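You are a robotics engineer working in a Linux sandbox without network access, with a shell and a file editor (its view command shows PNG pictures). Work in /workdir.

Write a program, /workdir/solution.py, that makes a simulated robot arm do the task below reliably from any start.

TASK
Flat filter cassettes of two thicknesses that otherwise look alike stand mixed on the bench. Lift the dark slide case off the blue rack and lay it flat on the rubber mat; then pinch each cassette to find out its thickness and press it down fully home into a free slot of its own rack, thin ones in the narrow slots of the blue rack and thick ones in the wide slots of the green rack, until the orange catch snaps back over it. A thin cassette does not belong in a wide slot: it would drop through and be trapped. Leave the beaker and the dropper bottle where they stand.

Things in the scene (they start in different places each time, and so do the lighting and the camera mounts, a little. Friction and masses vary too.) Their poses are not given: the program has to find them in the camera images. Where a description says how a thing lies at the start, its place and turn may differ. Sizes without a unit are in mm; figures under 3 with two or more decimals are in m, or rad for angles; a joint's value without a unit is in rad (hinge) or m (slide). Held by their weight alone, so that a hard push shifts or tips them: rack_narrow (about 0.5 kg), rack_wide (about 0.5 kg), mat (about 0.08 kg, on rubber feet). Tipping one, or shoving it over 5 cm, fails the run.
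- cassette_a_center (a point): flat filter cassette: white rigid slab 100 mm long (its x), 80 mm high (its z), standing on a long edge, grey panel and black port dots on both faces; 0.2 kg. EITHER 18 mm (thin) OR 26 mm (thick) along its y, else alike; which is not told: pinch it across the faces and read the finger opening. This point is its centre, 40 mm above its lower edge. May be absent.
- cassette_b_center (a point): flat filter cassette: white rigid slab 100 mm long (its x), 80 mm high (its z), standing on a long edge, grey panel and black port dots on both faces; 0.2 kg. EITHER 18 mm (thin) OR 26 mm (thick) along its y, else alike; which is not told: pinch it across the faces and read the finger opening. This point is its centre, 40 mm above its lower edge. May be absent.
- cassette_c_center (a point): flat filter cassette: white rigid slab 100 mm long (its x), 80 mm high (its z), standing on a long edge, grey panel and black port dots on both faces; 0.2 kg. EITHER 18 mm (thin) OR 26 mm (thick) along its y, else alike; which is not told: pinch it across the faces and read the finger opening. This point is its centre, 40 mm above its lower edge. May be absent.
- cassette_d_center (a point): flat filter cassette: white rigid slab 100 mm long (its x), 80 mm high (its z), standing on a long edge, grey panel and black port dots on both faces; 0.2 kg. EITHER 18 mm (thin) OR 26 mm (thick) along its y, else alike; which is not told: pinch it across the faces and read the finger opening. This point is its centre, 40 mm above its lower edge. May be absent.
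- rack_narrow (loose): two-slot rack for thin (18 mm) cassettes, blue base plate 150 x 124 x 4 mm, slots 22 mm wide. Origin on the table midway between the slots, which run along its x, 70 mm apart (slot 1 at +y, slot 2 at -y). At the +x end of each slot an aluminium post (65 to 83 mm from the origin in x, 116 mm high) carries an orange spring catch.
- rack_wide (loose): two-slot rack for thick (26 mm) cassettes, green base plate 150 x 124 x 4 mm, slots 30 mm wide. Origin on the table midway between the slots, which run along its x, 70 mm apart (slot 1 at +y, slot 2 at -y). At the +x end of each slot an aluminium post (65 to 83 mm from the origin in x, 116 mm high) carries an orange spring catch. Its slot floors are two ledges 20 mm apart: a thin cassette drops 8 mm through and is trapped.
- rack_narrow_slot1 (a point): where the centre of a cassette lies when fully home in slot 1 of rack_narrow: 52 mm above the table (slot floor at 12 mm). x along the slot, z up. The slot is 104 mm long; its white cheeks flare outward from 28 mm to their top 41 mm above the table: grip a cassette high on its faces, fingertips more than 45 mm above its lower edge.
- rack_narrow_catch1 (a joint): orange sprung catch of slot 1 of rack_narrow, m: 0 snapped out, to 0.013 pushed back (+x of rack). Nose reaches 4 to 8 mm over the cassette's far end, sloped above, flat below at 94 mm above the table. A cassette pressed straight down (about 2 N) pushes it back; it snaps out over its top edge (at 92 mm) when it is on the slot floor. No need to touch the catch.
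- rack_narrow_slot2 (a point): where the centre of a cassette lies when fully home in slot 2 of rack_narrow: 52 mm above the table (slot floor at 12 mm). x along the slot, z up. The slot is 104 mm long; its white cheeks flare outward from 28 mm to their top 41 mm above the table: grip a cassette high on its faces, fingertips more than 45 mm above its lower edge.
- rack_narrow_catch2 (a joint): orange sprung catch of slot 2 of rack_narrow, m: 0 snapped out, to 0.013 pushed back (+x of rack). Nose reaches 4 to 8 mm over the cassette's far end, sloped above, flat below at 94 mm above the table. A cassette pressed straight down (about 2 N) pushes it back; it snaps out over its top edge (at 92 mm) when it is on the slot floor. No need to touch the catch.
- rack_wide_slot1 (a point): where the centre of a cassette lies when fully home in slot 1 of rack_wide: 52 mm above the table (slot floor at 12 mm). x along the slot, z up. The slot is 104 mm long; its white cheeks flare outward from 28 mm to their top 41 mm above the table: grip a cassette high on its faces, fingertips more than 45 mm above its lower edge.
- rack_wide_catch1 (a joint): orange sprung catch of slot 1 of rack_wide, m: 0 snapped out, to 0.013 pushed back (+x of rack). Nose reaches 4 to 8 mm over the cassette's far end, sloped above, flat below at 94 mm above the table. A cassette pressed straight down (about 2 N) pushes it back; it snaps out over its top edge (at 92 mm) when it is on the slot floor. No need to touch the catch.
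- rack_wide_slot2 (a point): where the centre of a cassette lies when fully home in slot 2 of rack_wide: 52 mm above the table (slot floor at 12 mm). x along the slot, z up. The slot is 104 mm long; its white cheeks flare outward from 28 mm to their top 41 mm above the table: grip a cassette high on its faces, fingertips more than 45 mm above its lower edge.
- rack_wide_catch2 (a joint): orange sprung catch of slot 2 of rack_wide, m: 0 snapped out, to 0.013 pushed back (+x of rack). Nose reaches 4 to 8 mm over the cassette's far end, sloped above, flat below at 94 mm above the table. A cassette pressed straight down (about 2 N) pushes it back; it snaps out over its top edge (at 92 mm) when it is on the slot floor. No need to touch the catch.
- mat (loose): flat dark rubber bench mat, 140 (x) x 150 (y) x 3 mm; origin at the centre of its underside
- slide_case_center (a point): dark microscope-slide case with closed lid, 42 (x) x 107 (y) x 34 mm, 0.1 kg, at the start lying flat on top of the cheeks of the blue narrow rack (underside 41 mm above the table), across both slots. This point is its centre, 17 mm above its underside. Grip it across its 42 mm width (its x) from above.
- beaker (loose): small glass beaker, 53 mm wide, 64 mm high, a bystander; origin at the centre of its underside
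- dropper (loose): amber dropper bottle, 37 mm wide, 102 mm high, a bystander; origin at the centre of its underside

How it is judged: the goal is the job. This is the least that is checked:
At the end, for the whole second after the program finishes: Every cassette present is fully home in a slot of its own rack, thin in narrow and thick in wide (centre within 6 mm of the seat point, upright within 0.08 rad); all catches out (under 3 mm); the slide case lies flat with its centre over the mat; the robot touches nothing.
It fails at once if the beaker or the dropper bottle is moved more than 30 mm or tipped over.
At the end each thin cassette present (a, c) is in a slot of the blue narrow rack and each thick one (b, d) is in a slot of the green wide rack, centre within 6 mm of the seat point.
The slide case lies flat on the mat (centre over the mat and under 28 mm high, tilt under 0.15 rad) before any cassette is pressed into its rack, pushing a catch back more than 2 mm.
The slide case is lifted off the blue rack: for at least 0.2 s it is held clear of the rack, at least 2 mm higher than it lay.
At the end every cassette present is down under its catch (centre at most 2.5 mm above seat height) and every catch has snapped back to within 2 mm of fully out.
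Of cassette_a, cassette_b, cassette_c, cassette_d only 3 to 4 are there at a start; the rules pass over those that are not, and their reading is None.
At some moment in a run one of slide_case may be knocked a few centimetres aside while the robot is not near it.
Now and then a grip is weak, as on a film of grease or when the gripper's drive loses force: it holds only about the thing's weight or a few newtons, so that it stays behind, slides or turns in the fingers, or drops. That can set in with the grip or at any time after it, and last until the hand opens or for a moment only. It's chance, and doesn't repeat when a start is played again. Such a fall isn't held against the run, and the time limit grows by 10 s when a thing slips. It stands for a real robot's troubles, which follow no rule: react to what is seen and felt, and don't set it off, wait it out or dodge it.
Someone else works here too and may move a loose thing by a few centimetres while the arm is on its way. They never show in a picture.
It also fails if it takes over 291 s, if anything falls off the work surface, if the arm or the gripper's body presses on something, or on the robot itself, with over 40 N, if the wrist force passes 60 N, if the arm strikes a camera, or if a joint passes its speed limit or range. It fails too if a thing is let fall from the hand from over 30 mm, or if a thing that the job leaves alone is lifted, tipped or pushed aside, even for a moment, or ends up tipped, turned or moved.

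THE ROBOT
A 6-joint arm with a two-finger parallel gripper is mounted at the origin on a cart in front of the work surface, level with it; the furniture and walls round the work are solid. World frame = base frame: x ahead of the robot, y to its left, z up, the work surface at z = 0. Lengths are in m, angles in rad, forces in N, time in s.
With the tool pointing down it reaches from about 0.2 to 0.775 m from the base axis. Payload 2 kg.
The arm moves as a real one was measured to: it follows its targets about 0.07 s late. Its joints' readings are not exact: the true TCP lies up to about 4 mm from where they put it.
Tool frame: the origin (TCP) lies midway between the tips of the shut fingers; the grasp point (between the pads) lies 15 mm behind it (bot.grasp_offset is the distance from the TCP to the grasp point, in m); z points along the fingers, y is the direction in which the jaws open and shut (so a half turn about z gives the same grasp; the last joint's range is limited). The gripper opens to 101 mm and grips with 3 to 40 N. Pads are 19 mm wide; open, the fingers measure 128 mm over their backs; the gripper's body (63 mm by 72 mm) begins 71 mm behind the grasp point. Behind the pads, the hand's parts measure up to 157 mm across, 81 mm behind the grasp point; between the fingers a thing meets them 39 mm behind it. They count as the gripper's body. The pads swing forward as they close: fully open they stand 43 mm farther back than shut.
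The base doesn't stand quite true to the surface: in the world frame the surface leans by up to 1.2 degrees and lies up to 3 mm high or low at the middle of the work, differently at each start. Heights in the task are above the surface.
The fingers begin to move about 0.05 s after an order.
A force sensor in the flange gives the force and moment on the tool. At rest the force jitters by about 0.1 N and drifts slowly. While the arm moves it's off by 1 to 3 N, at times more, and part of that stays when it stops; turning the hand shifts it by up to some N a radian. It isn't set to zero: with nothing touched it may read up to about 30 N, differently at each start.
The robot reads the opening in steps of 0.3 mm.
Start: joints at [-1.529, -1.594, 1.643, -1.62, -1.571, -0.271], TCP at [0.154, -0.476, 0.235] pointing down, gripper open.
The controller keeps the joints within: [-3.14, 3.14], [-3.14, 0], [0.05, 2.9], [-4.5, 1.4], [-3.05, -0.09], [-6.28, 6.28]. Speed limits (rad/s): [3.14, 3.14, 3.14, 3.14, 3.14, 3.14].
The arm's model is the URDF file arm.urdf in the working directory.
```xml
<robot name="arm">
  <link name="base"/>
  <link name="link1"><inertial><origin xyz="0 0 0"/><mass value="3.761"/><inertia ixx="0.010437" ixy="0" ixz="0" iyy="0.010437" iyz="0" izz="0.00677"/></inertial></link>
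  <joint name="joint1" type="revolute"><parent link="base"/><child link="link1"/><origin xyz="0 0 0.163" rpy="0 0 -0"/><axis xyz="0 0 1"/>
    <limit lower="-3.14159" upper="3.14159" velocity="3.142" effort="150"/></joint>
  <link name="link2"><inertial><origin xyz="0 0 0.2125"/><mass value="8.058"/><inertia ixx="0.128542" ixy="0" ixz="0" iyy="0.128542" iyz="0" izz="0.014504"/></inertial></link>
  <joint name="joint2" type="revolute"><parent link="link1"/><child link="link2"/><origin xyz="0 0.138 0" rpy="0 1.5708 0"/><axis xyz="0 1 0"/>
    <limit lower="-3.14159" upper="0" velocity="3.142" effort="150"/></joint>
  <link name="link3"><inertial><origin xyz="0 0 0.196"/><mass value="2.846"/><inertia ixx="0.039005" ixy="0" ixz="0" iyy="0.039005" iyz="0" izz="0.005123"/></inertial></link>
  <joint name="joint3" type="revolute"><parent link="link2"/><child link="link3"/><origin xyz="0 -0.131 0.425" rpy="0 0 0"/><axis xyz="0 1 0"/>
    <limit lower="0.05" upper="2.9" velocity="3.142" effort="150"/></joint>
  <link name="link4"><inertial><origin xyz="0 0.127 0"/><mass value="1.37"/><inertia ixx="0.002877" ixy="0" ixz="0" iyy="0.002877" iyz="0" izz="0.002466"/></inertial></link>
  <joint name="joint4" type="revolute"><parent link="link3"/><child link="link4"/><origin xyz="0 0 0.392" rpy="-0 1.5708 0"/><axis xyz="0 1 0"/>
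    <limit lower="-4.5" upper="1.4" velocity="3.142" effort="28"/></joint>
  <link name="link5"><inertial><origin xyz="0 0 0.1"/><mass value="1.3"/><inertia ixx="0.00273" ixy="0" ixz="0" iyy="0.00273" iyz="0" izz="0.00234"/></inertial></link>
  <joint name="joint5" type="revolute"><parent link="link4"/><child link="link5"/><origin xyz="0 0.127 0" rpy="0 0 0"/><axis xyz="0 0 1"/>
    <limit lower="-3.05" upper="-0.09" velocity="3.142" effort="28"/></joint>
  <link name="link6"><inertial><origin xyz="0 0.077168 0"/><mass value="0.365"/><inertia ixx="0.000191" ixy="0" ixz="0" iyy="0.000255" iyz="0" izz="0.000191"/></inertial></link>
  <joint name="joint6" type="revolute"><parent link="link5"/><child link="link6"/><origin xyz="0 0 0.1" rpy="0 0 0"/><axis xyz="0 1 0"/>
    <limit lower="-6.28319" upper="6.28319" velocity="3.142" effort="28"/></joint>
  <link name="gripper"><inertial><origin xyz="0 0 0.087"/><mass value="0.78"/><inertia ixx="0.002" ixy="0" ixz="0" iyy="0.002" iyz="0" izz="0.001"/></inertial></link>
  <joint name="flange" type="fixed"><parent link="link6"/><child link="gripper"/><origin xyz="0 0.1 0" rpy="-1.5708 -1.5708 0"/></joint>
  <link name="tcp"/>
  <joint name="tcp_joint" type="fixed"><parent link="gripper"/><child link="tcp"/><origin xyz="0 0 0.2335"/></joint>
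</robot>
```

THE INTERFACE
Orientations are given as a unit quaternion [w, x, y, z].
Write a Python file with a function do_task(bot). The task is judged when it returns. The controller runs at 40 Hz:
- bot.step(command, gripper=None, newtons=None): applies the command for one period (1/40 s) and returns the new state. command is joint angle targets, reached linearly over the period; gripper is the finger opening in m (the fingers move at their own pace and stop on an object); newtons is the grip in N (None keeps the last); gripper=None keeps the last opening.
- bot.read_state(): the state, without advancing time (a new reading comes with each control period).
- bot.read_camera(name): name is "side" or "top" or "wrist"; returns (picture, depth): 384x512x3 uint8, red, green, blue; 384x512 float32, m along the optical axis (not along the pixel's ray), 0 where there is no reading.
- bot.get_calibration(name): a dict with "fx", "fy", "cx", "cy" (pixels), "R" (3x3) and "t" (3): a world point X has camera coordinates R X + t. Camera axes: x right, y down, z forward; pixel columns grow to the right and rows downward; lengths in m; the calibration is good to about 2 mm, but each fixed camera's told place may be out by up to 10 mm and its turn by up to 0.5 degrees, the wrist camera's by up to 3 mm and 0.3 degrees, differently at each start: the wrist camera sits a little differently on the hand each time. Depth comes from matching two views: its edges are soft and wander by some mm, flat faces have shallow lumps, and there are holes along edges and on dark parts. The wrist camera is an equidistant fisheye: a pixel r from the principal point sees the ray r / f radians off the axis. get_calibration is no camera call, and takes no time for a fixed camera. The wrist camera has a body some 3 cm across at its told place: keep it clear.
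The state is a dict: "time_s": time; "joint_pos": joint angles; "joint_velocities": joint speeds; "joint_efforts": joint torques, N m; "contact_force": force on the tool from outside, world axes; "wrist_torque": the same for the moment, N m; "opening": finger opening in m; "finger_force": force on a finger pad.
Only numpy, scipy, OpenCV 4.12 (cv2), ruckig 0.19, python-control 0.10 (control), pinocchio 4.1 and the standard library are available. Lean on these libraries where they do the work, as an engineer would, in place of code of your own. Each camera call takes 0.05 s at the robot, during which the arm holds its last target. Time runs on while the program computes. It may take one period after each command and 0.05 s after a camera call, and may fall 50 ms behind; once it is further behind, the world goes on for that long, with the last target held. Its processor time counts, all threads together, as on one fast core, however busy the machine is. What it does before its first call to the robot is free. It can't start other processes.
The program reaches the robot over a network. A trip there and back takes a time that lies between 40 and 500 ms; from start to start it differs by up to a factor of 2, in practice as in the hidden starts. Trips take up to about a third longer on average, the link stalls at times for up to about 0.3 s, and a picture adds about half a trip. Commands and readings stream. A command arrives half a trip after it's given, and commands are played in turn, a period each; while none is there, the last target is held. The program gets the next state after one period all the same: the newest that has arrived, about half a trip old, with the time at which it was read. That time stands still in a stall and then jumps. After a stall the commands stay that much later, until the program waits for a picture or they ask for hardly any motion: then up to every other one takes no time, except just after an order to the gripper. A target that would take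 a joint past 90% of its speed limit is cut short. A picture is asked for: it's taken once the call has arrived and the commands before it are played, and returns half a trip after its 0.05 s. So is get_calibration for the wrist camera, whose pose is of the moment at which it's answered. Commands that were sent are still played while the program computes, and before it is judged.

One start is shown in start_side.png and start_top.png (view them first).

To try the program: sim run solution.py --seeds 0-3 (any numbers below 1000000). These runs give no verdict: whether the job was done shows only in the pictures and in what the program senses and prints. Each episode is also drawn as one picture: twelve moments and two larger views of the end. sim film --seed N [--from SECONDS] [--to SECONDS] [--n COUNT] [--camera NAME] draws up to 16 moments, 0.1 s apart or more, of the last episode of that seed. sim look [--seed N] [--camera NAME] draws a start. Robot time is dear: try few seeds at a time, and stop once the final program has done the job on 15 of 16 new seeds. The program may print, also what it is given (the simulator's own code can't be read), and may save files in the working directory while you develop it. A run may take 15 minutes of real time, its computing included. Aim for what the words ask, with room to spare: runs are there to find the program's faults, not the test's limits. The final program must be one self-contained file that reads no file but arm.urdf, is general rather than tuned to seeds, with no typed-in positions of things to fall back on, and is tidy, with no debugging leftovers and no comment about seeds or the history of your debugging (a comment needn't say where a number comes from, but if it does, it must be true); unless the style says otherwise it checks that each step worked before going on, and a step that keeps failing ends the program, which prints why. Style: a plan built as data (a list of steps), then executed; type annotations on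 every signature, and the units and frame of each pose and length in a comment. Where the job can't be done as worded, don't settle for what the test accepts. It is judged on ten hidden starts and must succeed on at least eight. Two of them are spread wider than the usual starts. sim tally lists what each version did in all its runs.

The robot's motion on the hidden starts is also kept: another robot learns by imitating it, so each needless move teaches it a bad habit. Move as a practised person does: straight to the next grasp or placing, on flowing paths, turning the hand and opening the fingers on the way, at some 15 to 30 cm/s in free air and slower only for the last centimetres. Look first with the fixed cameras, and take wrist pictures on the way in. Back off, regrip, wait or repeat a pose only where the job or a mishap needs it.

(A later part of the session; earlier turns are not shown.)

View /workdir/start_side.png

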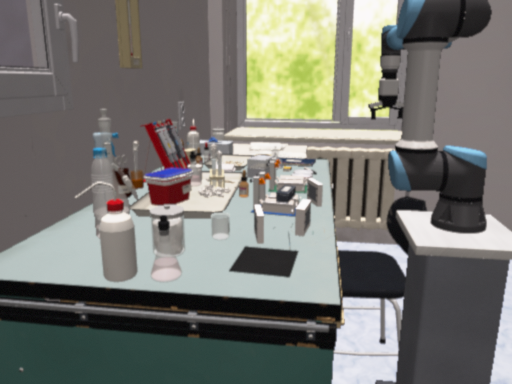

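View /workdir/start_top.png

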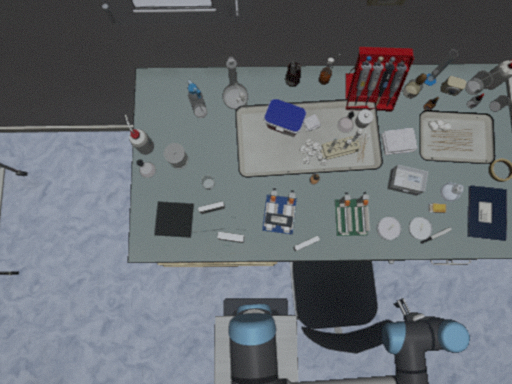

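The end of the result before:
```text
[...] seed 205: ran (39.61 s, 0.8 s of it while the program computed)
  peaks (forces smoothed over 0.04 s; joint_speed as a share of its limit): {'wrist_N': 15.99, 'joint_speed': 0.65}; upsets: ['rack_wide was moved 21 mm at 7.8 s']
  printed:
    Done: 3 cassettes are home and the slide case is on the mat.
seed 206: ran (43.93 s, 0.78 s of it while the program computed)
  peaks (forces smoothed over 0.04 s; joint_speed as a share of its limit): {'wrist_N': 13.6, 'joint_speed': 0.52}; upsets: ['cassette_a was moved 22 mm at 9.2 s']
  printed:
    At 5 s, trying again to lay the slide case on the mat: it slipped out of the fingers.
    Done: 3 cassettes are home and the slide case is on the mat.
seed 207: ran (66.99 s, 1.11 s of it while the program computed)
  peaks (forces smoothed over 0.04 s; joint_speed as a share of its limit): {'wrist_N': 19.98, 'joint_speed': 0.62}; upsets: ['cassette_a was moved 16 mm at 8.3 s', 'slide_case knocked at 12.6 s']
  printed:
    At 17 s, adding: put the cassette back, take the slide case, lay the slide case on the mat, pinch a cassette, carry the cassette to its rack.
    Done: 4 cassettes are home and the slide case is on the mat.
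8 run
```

```bash
cd /workdir; python dev/ends.py $(seq 200 207); cp pics/v.png pics/e1.png; sim run solution.py --seeds 208-215 | grep -v drawn; python dev/ends.py $(seq 208 215); sim tally | tail -3
```

View /workdir/pics/e1.png

View /workdir/pics/v.png

```text
seed 208: ran (37.57 s, 0.68 s of it while the program computed)
  peaks (forces smoothed over 0.04 s; joint_speed as a share of its limit): {'wrist_N': 19.23, 'joint_speed': 0.55}
  printed:
    Done: 3 cassettes are home and the slide case is on the mat.
seed 209: ran (45.89 s, 0.9 s of it while the program computed)
  peaks (forces smoothed over 0.04 s; joint_speed as a share of its limit): {'wrist_N': 18.21, 'joint_speed': 0.62}
  printed:
    Done: 4 cassettes are home and the slide case is on the mat.
seed 210: ran (46.24 s, 0.8 s of it while the program computed)
  peaks (forces smoothed over 0.04 s; joint_speed as a share of its limit): {'wrist_N': 19.7, 'joint_speed': 0.55}; upsets: ['cassette_a was moved 23 mm at 2.1 s', 'slide_case knocked at 19.2 s']
  printed:
    Done: 4 cassettes are home and the slide case is on the mat.
seed 211: ran (47.43 s, 0.85 s of it while the program computed)
  peaks (forces smoothed over 0.04 s; joint_speed as a share of its limit): {'wrist_N': 41.5, 'joint_speed': 0.44}; upsets: ['cassette_a was moved 22 mm at 3.0 s', 'slide_case knocked at 19.0 s']
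  printed:
    Done: 4 cassettes are home and the slide case is on the mat.
seed 212: ran (36.56 s, 0.72 s of it while the program computed)
  peaks (forces smoothed over 0.04 s; joint_speed as a share of its limit): {'wrist_N': 41.48, 'joint_speed': 0.62}
  printed:
    Done: 3 cassettes are home and the slide case is on the mat.
seed 213: ran (36.53 s, 0.63 s of it while the program computed)
  peaks (forces smoothed over 0.04 s; joint_speed as a share of its limit): {'wrist_N': 16.7, 'joint_speed': 0.64}
  printed:
    Done: 3 cassettes are home and the slide case is on the mat.
seed 214: ran (39.9 s, 0.57 s of it while the program computed)
  peaks (forces smoothed over 0.04 s; joint_speed as a share of its limit): {'wrist_N': 23.1, 'joint_speed': 0.61}; upsets: ['rack_wide was moved 24 mm at 12.7 s', 'slide_case knocked at 20.6 s']
  printed:
    Done: 3 cassettes are home and the slide case is on the mat.
seed 215: ran (39.56 s, 0.82 s of it while the program computed)
  peaks (forces smoothed over 0.04 s; joint_speed as a share of its limit): {'wrist_N': 18.56, 'joint_speed': 0.64}; upsets: ['cassette_a was moved 25 mm at 6.4 s']
  printed:
    Done: 3 cassettes are home and the slide case is on the mat.
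8 run
version 9, dev/drop.py: 11 runs, on seeds 12-19; peak wrist force 38 N, highest fall 106 mm, largest shift of a thing to be left alone 0 mm
version 10, solution.py: 8 runs, on seeds 100-107; peak wrist force 25 N, highest fall 0 mm, largest shift of a thing to be left alone 0 mm
version 11, solution.py as it stands: 16 runs, on seeds 200-215; peak wrist force 42 N, highest fall 0 mm, largest shift of a thing to be left alone 2 mm
```

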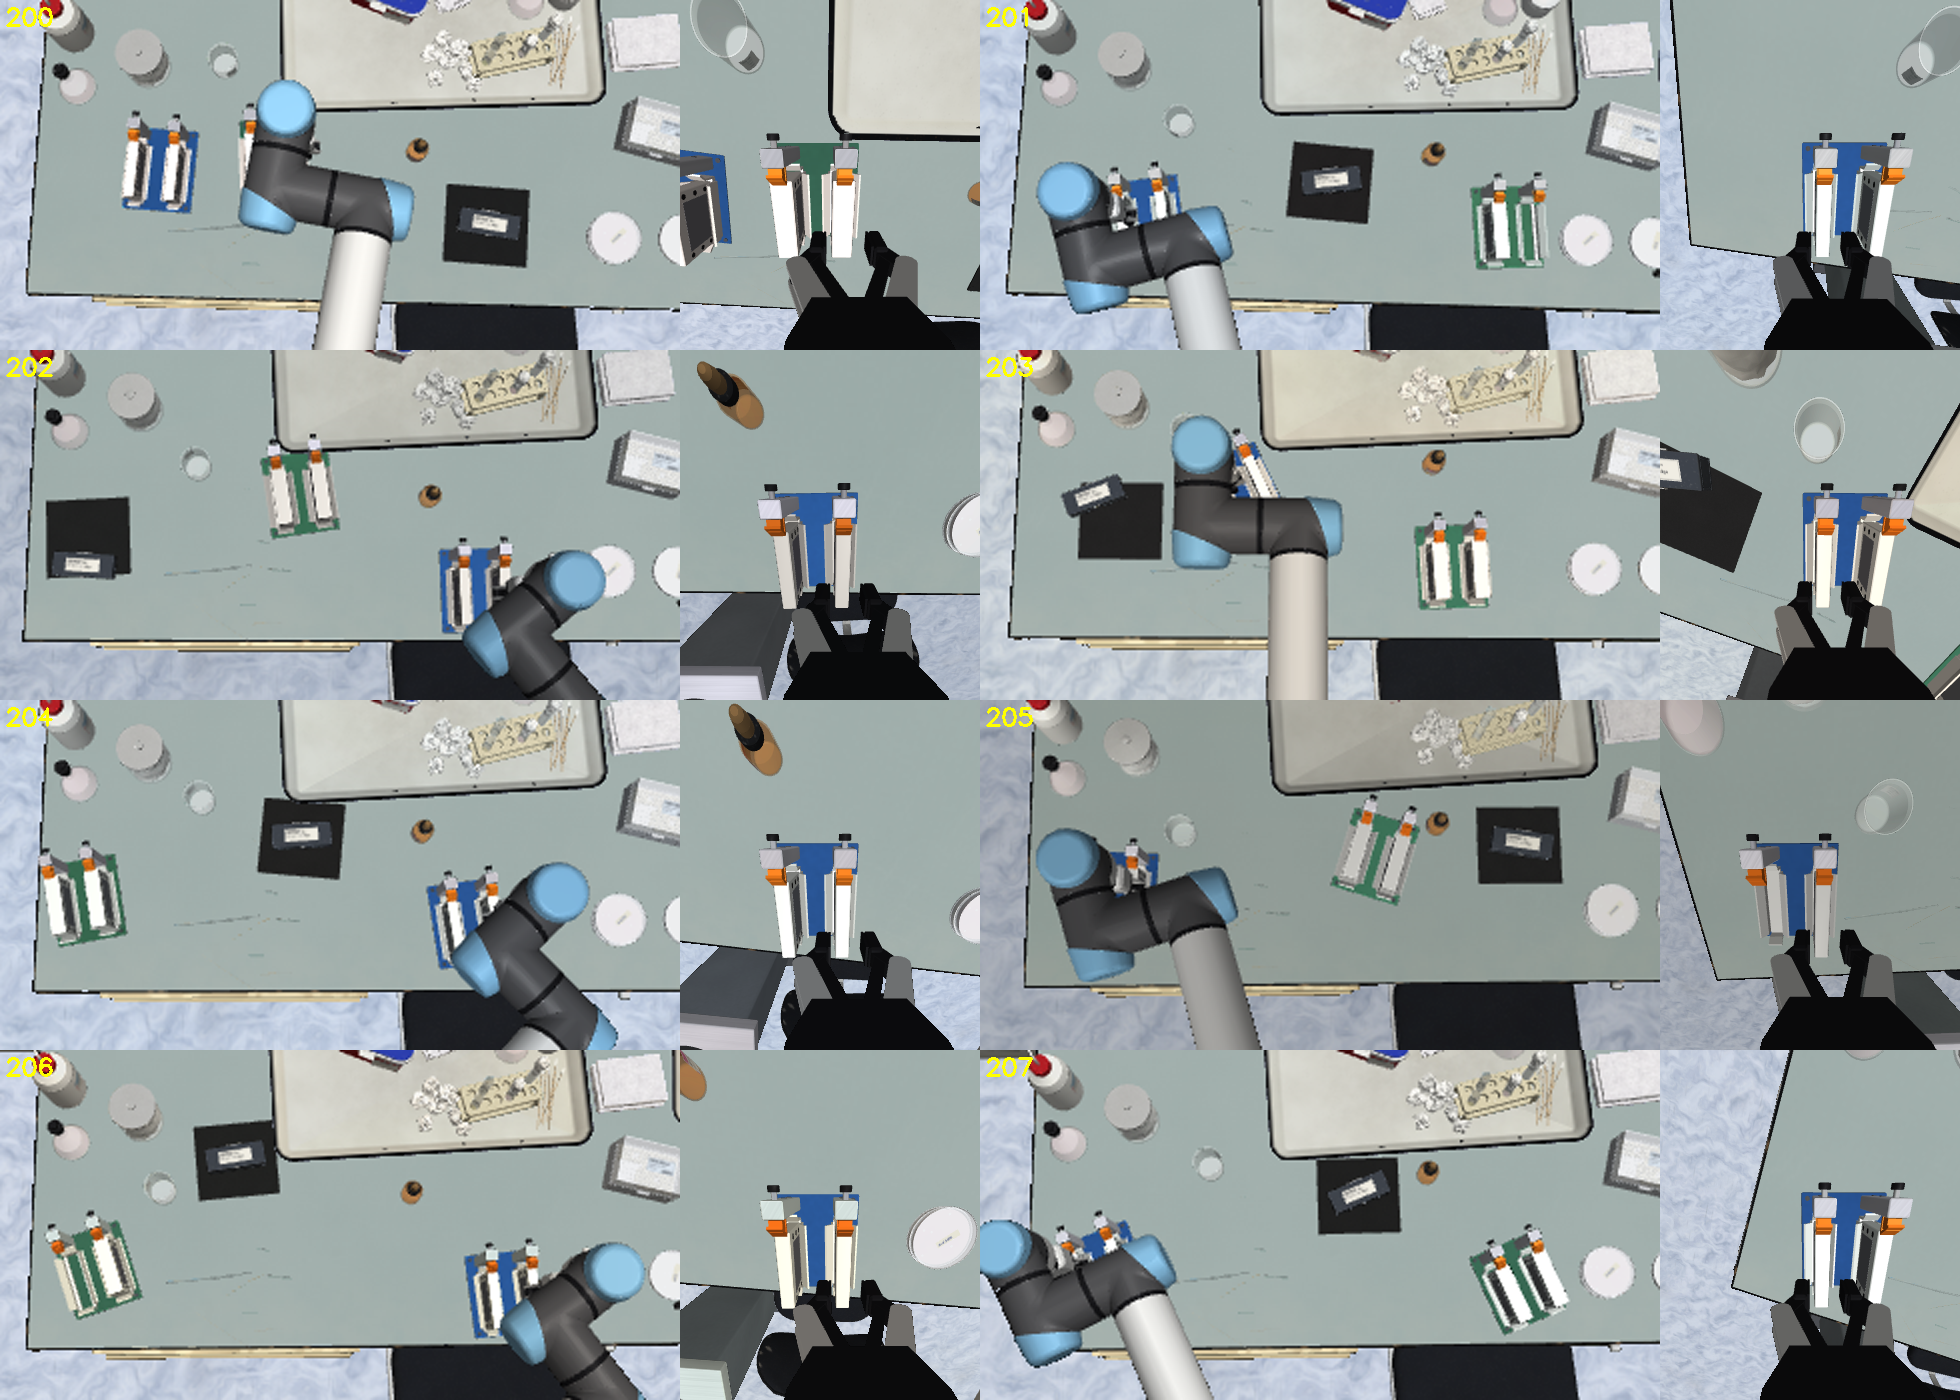

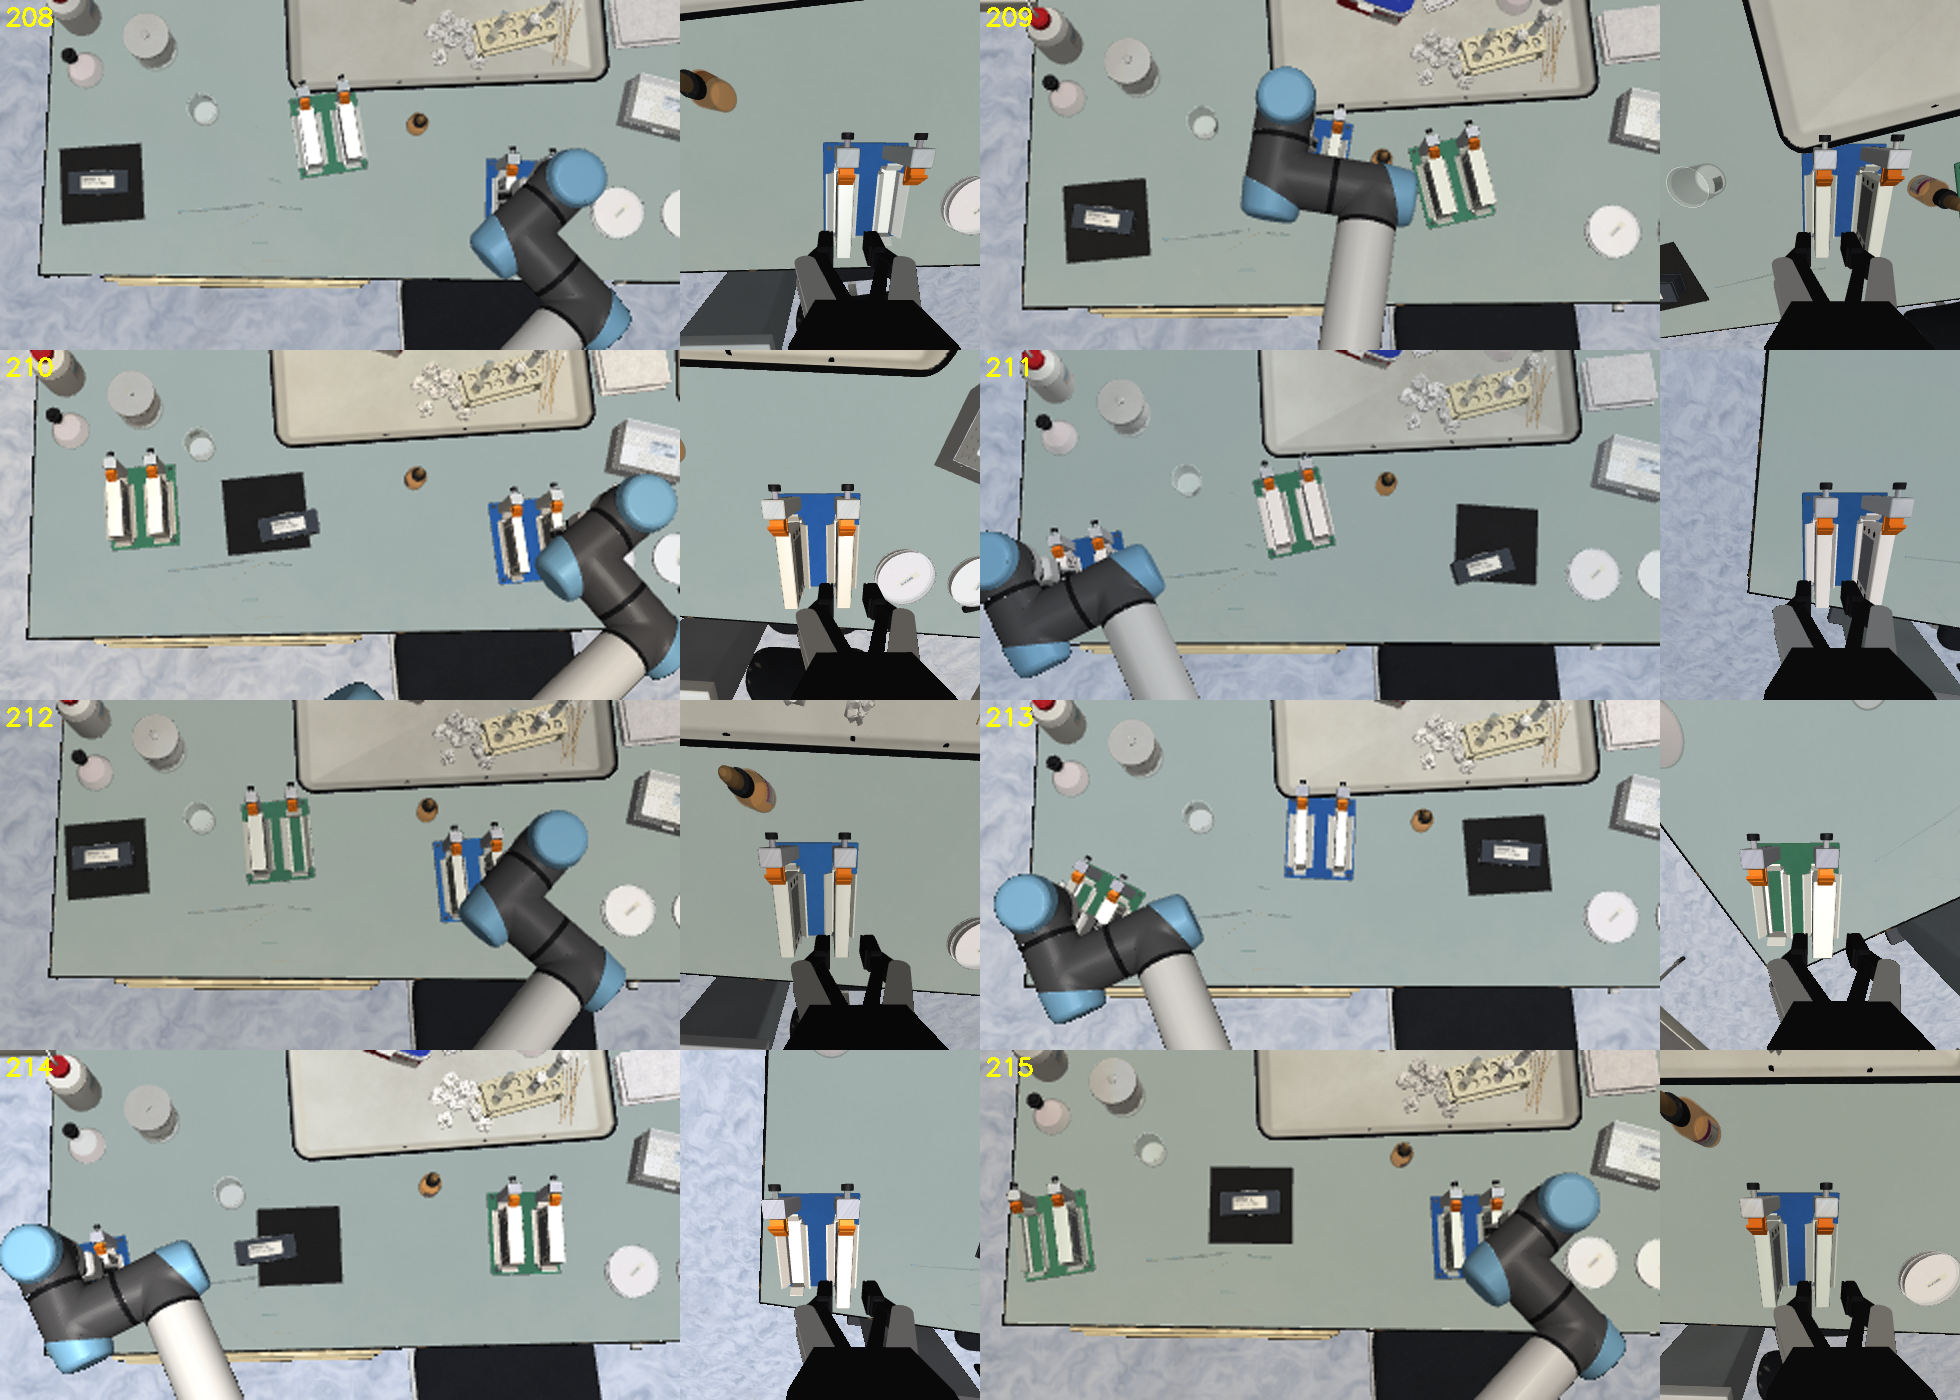

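```bash
cd /workdir; sim tally | tail -30; ls; ls -t | head; sim --help 2>&1 | head -40
```

```bash
cd /workdir; cat solution.py | sed -n 1,420p
```

```text
version 1, dev/cap.py: 1 runs, on seeds 0; peak wrist force 0 N, highest fall 0 mm, largest shift of a thing to be left alone 0 mm
version 2, dev/cap.py: 20 runs, on seeds 1-20; peak wrist force 0 N, highest fall 0 mm, largest shift of a thing to be left alone 0 mm
version 3, dev/tour.py: 1 runs, on seeds 0; peak wrist force 6 N, highest fall 0 mm, largest shift of a thing to be left alone 0 mm
version 4, dev/logged.py: 9 runs, on seeds 0-8; peak wrist force 41 N, highest fall 0 mm, largest shift of a thing to be left alone 0 mm
version 5, dev/logged.py: 4 runs, on seeds 5,7,9-10; peak wrist force 22 N, highest fall 18 mm, largest shift of a thing to be left alone 0 mm
version 6, dev/topple.py: 2 runs, on seeds 4,9; peak wrist force 24 N, highest fall 0 mm, largest shift of a thing to be left alone 0 mm
version 7, dev/topple.py: 4 runs, on seeds 4,9; peak wrist force 21 N, highest fall 0 mm, largest shift of a thing to be left alone 0 mm
version 8, dev/short.py: 1 runs, on seeds 11; peak wrist force 29 N, highest fall 5 mm, largest shift of a thing to be left alone 0 mm
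version 9, dev/drop.py: 11 runs, on seeds 12-19; peak wrist force 38 N, highest fall 106 mm, largest shift of a thing to be left alone 0 mm
version 10, solution.py: 8 runs, on seeds 100-107; peak wrist force 25 N, highest fall 0 mm, largest shift of a thing to be left alone 0 mm
version 11, solution.py as it stands: 16 runs, on seeds 200-215; peak wrist force 42 N, highest fall 0 mm, largest shift of a thing to be left alone 2 mm
arm.urdf
data
dev
pics
solution.py
start_side.png
start_top.png
pics
solution.py
dev
data
arm.urdf
start_side.png
start_top.png
usage: sim [-h] {run,look,film,tally} ...

positional arguments:
  {run,look,film,tally}

options:
  -h, --help            show this help message and exit
```

```text
"""Clear the slide case onto the mat, then sort the filter cassettes into their racks.

Units are m, rad, N and s. A Pose is a 4x4 transform, in the world (robot base) frame unless
its comment names another. The frames of the things:
  bench     z = 0 on the work surface as one picture shows it, axes close to the world's
  rack      on the bench midway between the slots, x towards the posts, z up
  mat       centre of its underside, z up
  cassette  centre of its top edge, x along it, z up
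  case      centre of its lid, x along its long side, z up
  hand      the tool frame turned half a turn about its x, so that z points up, away from the
            fingertips; the jaws move along y and the wrist camera sits on the +x side
"""
from __future__ import annotations

import math
from collections import deque
from collections.abc import Callable, Iterable
from contextlib import suppress
from dataclasses import dataclass
from itertools import product
from typing import Any

import cv2
import numpy as np
import pinocchio as pin
from scipy.optimize import least_squares

Array = np.ndarray
Pose = np.ndarray
Box = tuple[float, float, float, float]  # x from, x to, y from, y to; m, frame of its thing

# Sizes and heights in m, each in the frame of its own thing.
CASSETTE_LENGTH, CASSETTE_HEIGHT = 0.100, 0.080
THIN, THICK = 0.018, 0.026
CASE_LENGTH, CASE_WIDTH, CASE_HEIGHT = 0.107, 0.042, 0.034
LID: Box = (-CASE_LENGTH / 2, CASE_LENGTH / 2, -CASE_WIDTH / 2, CASE_WIDTH / 2)
MAT: Box = (-0.070, 0.070, -0.075, 0.075)
MAT_TOP = 0.003
PLATE: Box = (-0.062, 0.088, -0.062, 0.062)
PLATE_TOP, SLOT_FLOOR, CHEEK_TOP, CATCH_LEVEL, POST_TOP = 0.004, 0.012, 0.041, 0.107, 0.116
SLOT_Y = (0.035, -0.035)
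POSTS: list[Box] = [(0.065, 0.083, y - 0.011, y + 0.011) for y in SLOT_Y]
CATCHES: list[Box] = [(0.046, 0.064, y - 0.008, y + 0.008) for y in SLOT_Y]
NOSE_X, NOSE_LEVEL = 0.0455, 0.096  # tip of a catch that is out
LID_LEVELS = (CHEEK_TOP + CASE_HEIGHT, MAT_TOP + CASE_HEIGHT)  # above the bench: on a rack, on the mat
REACH = (0.20, 0.80)  # distances from the base axis between which things are looked for, m
RACK_FOR = {THIN: "blue", THICK: "green"}

# How things are held.
CASSETTE_BITE, CASE_BITE = 0.030, 0.023  # from a thing's top down to the fingertips, m
CASSETTE_OPENING, CASE_OPENING, FULL_OPENING = 0.046, 0.064, 0.100  # on the way to a grasp, m
LOOK_OPENING = 0.076  # keeps the fingers out of the wrist camera's way, m
GRIP = 16.0  # N; light enough for a jammed thing to slide before the wrist is overloaded
FIRM_GRIP = 30.0  # N; for a thing that is held off centre

# How the arm moves.
PERIOD = 1 / 40  # s
TRAVEL, APPROACH, ENTER, CREEP = 0.28, 0.15, 0.06, 0.012  # m/s
TURN_RATE = 1.7  # rad/s
BLEND = 0.45  # time over which starts, corners and stops are rounded, s
LEAD = 0.0015  # most that the target may run ahead of the hand while it feels its way down, m
CLEARANCE = 0.138  # above the bench for the fingertips or the load while travelling, m
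ATTEMPTS = 4  # failures of one step that end the program


class StepFailed(Exception):
    """A step's check showed that it did not work; `remedy` lists steps to take before the next try."""

    def __init__(self, reason: str, *remedy: Step) -> None:
        super().__init__(reason)
        self.remedy = remedy


class NotSeen(StepFailed):
    """A thing is not in the picture where it was expected."""


# ---------------------------------------------------------------- geometry

def pose(x: float = 0.0, y: float = 0.0, z: float = 0.0,
         yaw: float = 0.0, pitch: float = 0.0, roll: float = 0.0) -> Pose:
    """A transform from a shift (m) and z-y-x angles (rad)."""
    result = np.eye(4)
    result[:3, :3] = pin.rpy.rpyToMatrix(roll, pitch, yaw)
    result[:3, 3] = x, y, z
    return result


def coordinates(frame: Pose) -> Array:
    """The six arguments that make pose() give this transform."""
    return np.r_[frame[:3, 3], pin.rpy.matrixToRpy(np.ascontiguousarray(frame[:3, :3]))[::-1]]


def inverse(frame: Pose) -> Pose:
    """The parent frame's pose in this one."""
    return np.linalg.inv(frame)


def apply(frame: Pose, points: Array) -> Array:
    """Points (..., 3; m) given in `frame`, expressed in that frame's parent."""
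    return points @ frame[:3, :3].T.astype(points.dtype) + frame[:3, 3].astype(points.dtype)


def wrap(angle: float | Array) -> float | Array:
    """The same angle within half a turn of zero, rad."""
    return (angle + np.pi) % (2 * np.pi) - np.pi


def distance(a: Pose, b: Pose) -> float:
    """Horizontal distance between two poses, m."""
    return float(np.linalg.norm(a[:2, 3] - b[:2, 3]))


def lean(a: Pose, b: Pose) -> float:
    """Angle between the z axes of two poses, rad."""
    return float(np.arccos(np.clip(a[:3, 2] @ b[:3, 2], -1, 1)))


def heading(frame: Pose) -> float:
    """The direction of a pose's x axis about the world's z, rad."""
    return math.atan2(frame[1, 0], frame[0, 0])


def nearest(frames: list[Pose], to: Pose) -> int:
    """The index of the pose that lies closest to another."""
    return int(np.argmin([distance(frame, to) for frame in frames]))


def facing(frame: Pose, yaw: float) -> Pose:
    """The pose or its half-turned twin, whichever heads closer to `yaw` (rad, world)."""
    return frame if abs(wrap(heading(frame) - yaw)) <= np.pi / 2 else frame @ pose(yaw=np.pi)


def upright(bench: Pose, frame: Pose, height: float) -> Pose:
    """The pose set square to the bench, at a height (m) above it."""
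    x, y, _, yaw, _, _ = coordinates(inverse(bench) @ frame)
    return bench @ pose(x, y, height, yaw)


def height_in(base: Pose, frame: Pose) -> float:
    """How far a pose lies up the z axis of another, m."""
    return float((inverse(base) @ frame)[2, 3])


def inside(points: Array, box: Box, margin: float = 0.0) -> Array:
    """Which points (m, the box's frame) lie over the box grown by `margin` (m)."""
    x, y = points[..., 0], points[..., 1]
    return (x > box[0] - margin) & (x < box[1] + margin) & (y > box[2] - margin) & (y < box[3] + margin)


@dataclass(frozen=True)
class Edge:
    """A straight edge of a thing; m, the thing's frame."""
    start: tuple[float, float, float]
    end: tuple[float, float, float]
    shade: int = 0  # seen from above: 1 brighter on its left, -1 brighter on its right, 0 unknown


def outline(box: Box, z: float, shade: int) -> list[Edge]:
    """The edges of a box at height z (m), anticlockwise from its -y side."""
    corners = [(box[0], box[2], z), (box[1], box[2], z), (box[1], box[3], z), (box[0], box[3], z)]
    return [Edge(corners[i], corners[(i + 1) % 4], shade) for i in range(4)]


def setback(opening: float) -> float:
    """How far behind the TCP the fingertips stand at this opening (m): they swing on an arc."""
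    return 0.055 - math.sqrt(0.055 ** 2 - (opening / 2 + 0.003) ** 2)


def fit_plane(points: Array, tolerance: float) -> Array:
    """(a, b, c) of the plane z = a x + b y + c, sloping under 45 degrees, that holds the most
    points (m) to within `tolerance` (m)."""
    points = points[::max(1, len(points) // 1500)].astype(float)
    design = np.c_[points[:, :2], np.ones(len(points))]
    triples = np.random.default_rng(0).integers(len(points), size=(60, 3))
    planes = (np.linalg.pinv(design[triples]) @ points[triples, 2:])[..., 0]
    support = (np.abs(design @ planes.T - points[:, 2:]) < tolerance).sum(axis=0)
    plane = planes[np.argmax(support * (np.hypot(planes[:, 0], planes[:, 1]) < 1))]
    for _ in range(3):
        near = np.abs(design @ plane - points[:, 2]) < tolerance
        plane = np.linalg.lstsq(design[near], points[near, 2], rcond=None)[0]
    return plane


def plane_frame(plane: Array) -> Pose:
    """A frame on the plane z = a x + b y + c (m), with z along its normal."""
    a, b, c = plane
    return pose(z=c, pitch=-np.arctan(a), roll=np.arctan(b / np.hypot(1, a)))


# ---------------------------------------------------------------- seeing

class Camera:
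    """The lens of the top (pinhole) or the wrist (equidistant fisheye) camera."""

    def __init__(self, calibration: dict[str, Any], fisheye: bool) -> None:
        self.fisheye = fisheye
        self.tolerance = 0.003 if fisheye else 0.008  # how far depth strays from a flat face, m
        self.focal = np.array([calibration["fx"], calibration["fy"]])  # pixels
        self.centre = np.array([calibration["cx"], calibration["cy"]])  # pixels
        self.told: Pose = np.eye(4)  # where the calibration puts the camera
        self.told[:3, :3] = np.transpose(calibration["R"])
        self.told[:3, 3] = -self.told[:3, :3] @ calibration["t"]
        slopes = (np.dstack(np.meshgrid(np.arange(512), np.arange(384))) - self.centre) / self.focal
        if fisheye:
            angle = np.maximum(np.linalg.norm(slopes, axis=2, keepdims=True), 1e-9)
            slopes *= np.tan(angle) / angle
        self.rays = np.dstack([slopes, np.ones((384, 512))]).astype(np.float32)  # camera frame, z = 1

    def project(self, points: Array) -> Array:
        """Pixels of points (m, camera frame)."""
        if not self.fisheye:
            return points[..., :2] / points[..., 2:] * self.focal + self.centre
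        radius = np.maximum(np.hypot(points[..., :1], points[..., 1:2]), 1e-9)
        return points[..., :2] / radius * np.arctan2(radius, points[..., 2:]) * self.focal + self.centre


@dataclass
class Face:
    """A flat rectangle seen from above."""
    pose: Pose  # its centre, x along its long side, z its normal
    length: float  # m
    width: float  # m
    height: float  # of its centre above the bench, m

    def measures(self, length: float, width: float, slack: float) -> bool:
        """Whether it has this size (m) to within `slack` (m)."""
        return abs(self.length - length) < 1.5 * slack and abs(self.width - width) < slack


class View:
    """One picture with its depth, levelled on the bench that it shows."""

    def __init__(self, camera: Camera, eye: Pose, picture: Array, depth: Array) -> None:
        self.camera, self.eye, self.picture, self.depth = camera, eye, picture, depth
        self.valid = depth > 0
        self.world = apply(eye, camera.rays * depth[..., None])  # per pixel; m, world frame
        radius = np.hypot(self.world[..., 0], self.world[..., 1])
        self.in_reach = self.valid & (radius > REACH[0]) & (radius < REACH[1]) & (self.world[..., 0] > 0)
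        ground = self.in_reach & (np.abs(self.world[..., 2]) < 0.035)
        if camera.fisheye:
            ground &= np.hypot(camera.rays[..., 0], camera.rays[..., 1]) < 0.8
        if ground.sum() < 1000:
            raise StepFailed("the bench is not in the picture")
        self.bench = plane_frame(fit_plane(self.world[ground], 0.7 * camera.tolerance))
        self.points = apply(inverse(self.bench), self.world)  # per pixel; m, bench frame
        self.height = self.points[..., 2]  # above the bench, m
        hue, saturation, value = cv2.split(cv2.cvtColor(picture, cv2.COLOR_RGB2HSV))
        level = self.in_reach & (np.abs(self.height) < camera.tolerance)
        self.brightness = value / np.float32(np.median(value[level]))  # the bench has 1
        vivid = (saturation > np.median(saturation[level]) + 45) & (self.brightness > 0.3)
        self.dark = (self.brightness < 0.55) & ~vivid
        self.colours = {"blue": vivid & (hue > 98) & (hue < 125),
                        "green": vivid & (hue > 55) & (hue < 90),
                        "orange": vivid & (hue < 22) & (saturation > 140)}
        self.bare = level & ~vivid & ~self.dark

    def between(self, low: float, high: float) -> Array:
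        """The pixels that lie between two heights above the bench (m)."""
        return self.valid & (self.height > low) & (self.height < high)

    def steady(self) -> Array:
        """The pixels whose depth is not smeared across an edge."""
        spread = cv2.morphologyEx(self.depth, cv2.MORPH_GRADIENT, np.ones((3, 3), np.uint8))
        return self.valid & (spread < (0.008 if self.camera.fisheye else 0.08))

    def pixels(self, frame: Pose, points: Array) -> Array:
        """Where points (m, given in `frame`) appear in the picture."""
        return self.camera.project(apply(inverse(self.eye) @ frame, points))

    def faces(self, mask: Array) -> list[Face]:
        """The upturned face in each patch of the mask that lies mostly within reach."""
        _, labels, stats, _ = cv2.connectedComponentsWithStats(mask.astype(np.uint8))
        found = []
        for label in 1 + np.flatnonzero(stats[1:, cv2.CC_STAT_AREA] > (300 if self.camera.fisheye else 40)):
            left, top, columns, rows = stats[label, :4]
            window = np.s_[top:top + rows, left:left + columns]
            patch = labels[window] == label
            if self.in_reach[window][patch].mean() < 0.5:
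                continue
            take = self.flattest_part if self.camera.fisheye else self.levelled
            frame, spots = take(self.points[window], patch)
            if len(spots) < 40 or frame[2, 2] < 0.7:
                continue
            (x, y), (length, width), degrees = cv2.minAreaRect(spots.astype(np.float32))
            if length < width:
                length, width, degrees = width, length, degrees + 90
            frame = frame @ pose(x, y, 0.0, np.radians(degrees))
            found.append(Face(self.bench @ frame, length, width, frame[2, 3]))
        return found

    def flattest_part(self, points: Array, patch: Array) -> tuple[Pose, Array]:
        """A patch's largest flat part: its plane (bench frame) and its points in that plane (m)."""
        frame = plane_frame(fit_plane(points[patch], 0.7 * self.camera.tolerance))
        local = apply(inverse(frame), points)
        flat = patch & (np.abs(local[..., 2]) < self.camera.tolerance)
        kernel = np.ones((5, 5), np.uint8)
        solid = cv2.morphologyEx(flat.astype(np.uint8), cv2.MORPH_CLOSE, kernel)
        solid = cv2.morphologyEx(solid, cv2.MORPH_OPEN, kernel, borderValue=0)
        _, parts = cv2.connectedComponents(solid)
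        largest = 1 + np.argmax(np.bincount(parts.ravel(), minlength=2)[1:])
        return frame, local[flat & (parts == largest), :2]

    def levelled(self, points: Array, patch: Array) -> tuple[Pose, Array]:
        """As flattest_part, for depth too coarse to show a slope: the rays meet a level plane."""
        level = np.percentile(points[patch, 2], 70)
        eye = apply(inverse(self.bench), self.eye[:3, 3])
        rays = points[patch] - eye
        return pose(z=level), eye[:2] + rays[:, :2] * (level - eye[2]) / rays[:, 2:]

    def match(self, layers: list[tuple[Array, float, list[Box]]], around: Pose, span: float,
              turns: Iterable[float]) -> tuple[Pose, float]:
        """Slide and turn a pattern over the bench, within `span` (m) of a pose.

        A layer is (evidence per pixel, height above the bench in m, boxes that collect it).
        Returns the best pose and the area of the evidence that it collects, m^2."""
        cell = 0.002 if self.camera.fisheye else 0.003  # m
        half = round(0.09 / cell)  # cells from the middle of the pattern to its border
        reach = half + round(span / cell)
        centre = upright(self.bench, around, 0.0)
        ticks = np.arange(-reach, reach + 1, dtype=np.float32) * cell
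        grid = np.dstack(np.meshgrid(ticks, ticks))
        core = grid[reach - half:reach + half + 1, reach - half:reach + half + 1]
        maps, patterns = [], []
        for evidence, level, boxes in layers:
            spots = self.pixels(centre, np.dstack([grid, np.full_like(grid[..., 0], level)]))
            maps.append(cv2.remap(evidence.astype(np.float32), spots.astype(np.float32), None, cv2.INTER_LINEAR))
            patterns.append(np.any([inside(core, box) for box in boxes], axis=0).astype(np.float32))
        stack, pattern = np.dstack(maps), np.dstack(patterns)
        best = (centre, -np.inf)
        for turn in turns:
            warp = cv2.getRotationMatrix2D((reach, reach), np.degrees(turn), 1.0)
            scores = cv2.matchTemplate(cv2.warpAffine(stack, warp, stack.shape[:2]), pattern, cv2.TM_CCORR)
            _, score, _, place = cv2.minMaxLoc(scores)
            if score * cell ** 2 > best[1]:
                x, y = (np.array(place) + half - reach) * cell
                best = (centre @ pose(yaw=turn) @ pose(x, y), score * cell ** 2)
        return best

    def fit_edges(self, edges: list[Edge], guess: Pose, spread: Array) -> tuple[Pose, float]:
        """Refine a pose so that a thing's edges lie on the picture's.

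        `spread` is how far each of the six coordinates of the guess may be out (m, rad).
        Returns the pose and the length of the edges that were found in their place, m."""
        pitch = 0.002  # between samples along an edge, m
        runs = [np.linspace(e.start, e.end, int(math.dist(e.start, e.end) / pitch) + 1)[1:-1] for e in edges]
        shades = np.concatenate([np.full(len(run), edge.shade) for run, edge in zip(runs, edges)])
        spots = np.vstack(runs)
        ahead = spots + 0.1 * np.vstack([np.gradient(run, axis=0) for run in runs])
        picture = self.picture.astype(np.float32)
        closest = cv2.erode(np.where(self.valid, self.depth, np.float32(9)), np.ones((5, 5), np.uint8))
        change, misses = np.zeros(6), np.ones(0)
        for search in (5.0, 3.0, 2.0):  # pixels to either side
            frame = guess @ pose(*change * spread)
            at = self.pixels(frame, spots)
            normal = (self.pixels(frame, ahead) - at)[:, ::-1] * [1, -1]
            normal /= np.linalg.norm(normal, axis=1, keepdims=True)
            offsets = np.arange(-search - 1, search + 1.1, 0.5)
            lines = (at[:, None] + offsets[:, None] * normal[:, None]).astype(np.float32)
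            profile = cv2.remap(picture, lines, None, cv2.INTER_LINEAR, borderMode=cv2.BORDER_REPLICATE)
            rise = profile[:, 2:] - profile[:, :-2]
            contrast = np.linalg.norm(rise, axis=2) * (rise.sum(axis=2) * shades[:, None] >= 0)
            peak = 1 + np.argmax(contrast[:, 1:-1] * np.exp(-0.5 * (offsets[2:-2] / search) ** 2), axis=1)
            before, top, after = (contrast[np.arange(len(at)), peak + k] for k in (-1, 0, 1))
            shift = offsets[1 + peak] + 0.25 * (after - before) / np.maximum(2 * top - before - after, 1e-6)
            in_front = cv2.remap(closest, at[None].astype(np.float32), None, cv2.INTER_NEAREST)[0]
            visible = in_front > apply(inverse(self.eye) @ frame, spots)[:, 2] - 0.015
            use = visible & (top > 10) & (top >= np.maximum(before, after))
            seen, across, goal = spots[use], normal[use], at[use] + shift[use, None] * normal[use]

            def residuals(trial: Array) -> Array:
                miss = ((self.pixels(guess @ pose(*trial * spread), seen) - goal) * across).sum(axis=1)
                return np.r_[0.4 * np.arctan(miss / (0.3 * search)) * search, trial]

            change = least_squares(residuals, change, method="lm", max_nfev=40).x
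            misses = np.abs(residuals(change)[:-6])
        return guess @ pose(*change * spread), pitch * np.count_nonzero(misses < 0.7)


def rack_edges(thickness: float) -> list[Edge]:
    """Plate, post tops and cheek rims of the rack for cassettes of this thickness (m)."""
    rim = thickness / 2 + 0.0137
    edges = outline(PLATE, PLATE_TOP - 0.001, -1)
    for y, post in zip(SLOT_Y, POSTS):
        edges += outline(post, POST_TOP, 1) + outline((-0.046, 0.046, y - rim, y + rim), CHEEK_TOP - 0.0007, 1)[::2]
    return edges


def match_rack(view: View, colour: str, around: Pose, span: float, turns: Iterable[float]) -> tuple[Pose, float]:
    """The pose where the plate's colour and the catches fit best, and the area (m^2) that agrees."""
    plate = view.colours[colour] & view.between(-0.01, 0.04)
    catches = view.colours["orange"] & view.between(0.08, 0.13)
    layers = [(plate - 0.5 * view.bare, PLATE_TOP, [PLATE]), (4.0 * catches, CATCH_LEVEL, CATCHES)]
    return view.match(layers, around, span, turns)


def find_rack(view: View, colour: str) -> Pose:
    """Search the whole top view for a rack."""
    plate = view.colours[colour] & view.between(-0.01, 0.04) & view.in_reach
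    if plate.sum() > 40:
        middle = view.bench @ pose(*np.median(view.points[plate], axis=0))
        rough, _ = match_rack(view, colour, middle, 0.05, np.radians(np.arange(0, 360, 12)))
        rack, area = match_rack(view, colour, rough, 0.02, np.radians(np.arange(-9, 10, 1.5)))
        if area > 0.001:
            return rack
    raise NotSeen(f"the {colour} rack is not in sight")


def measure_rack(view: View, colour: str, thickness: float, guess: Pose) -> Pose:
    """The exact pose of a rack in a wrist view; it may have been moved since the guess."""
    rough, _ = match_rack(view, colour, guess, 0.07, np.radians(np.arange(-28, 29, 7)))
    rough, area = match_rack(view, colour, rough, 0.012, np.radians(np.arange(-6, 6.1, 1)))
    spread = np.array([0.01, 0.01, 0.004, 0.1, 0.003, 0.003])
    rack, length = view.fit_edges(rack_edges(thickness), rough, spread)
    if area < 0.001 or length < 0.15:
        raise NotSeen(f"the {colour} rack is not where it was")
    return rack


def find_mat(view: View, guess: Pose | None) -> Pose:
```

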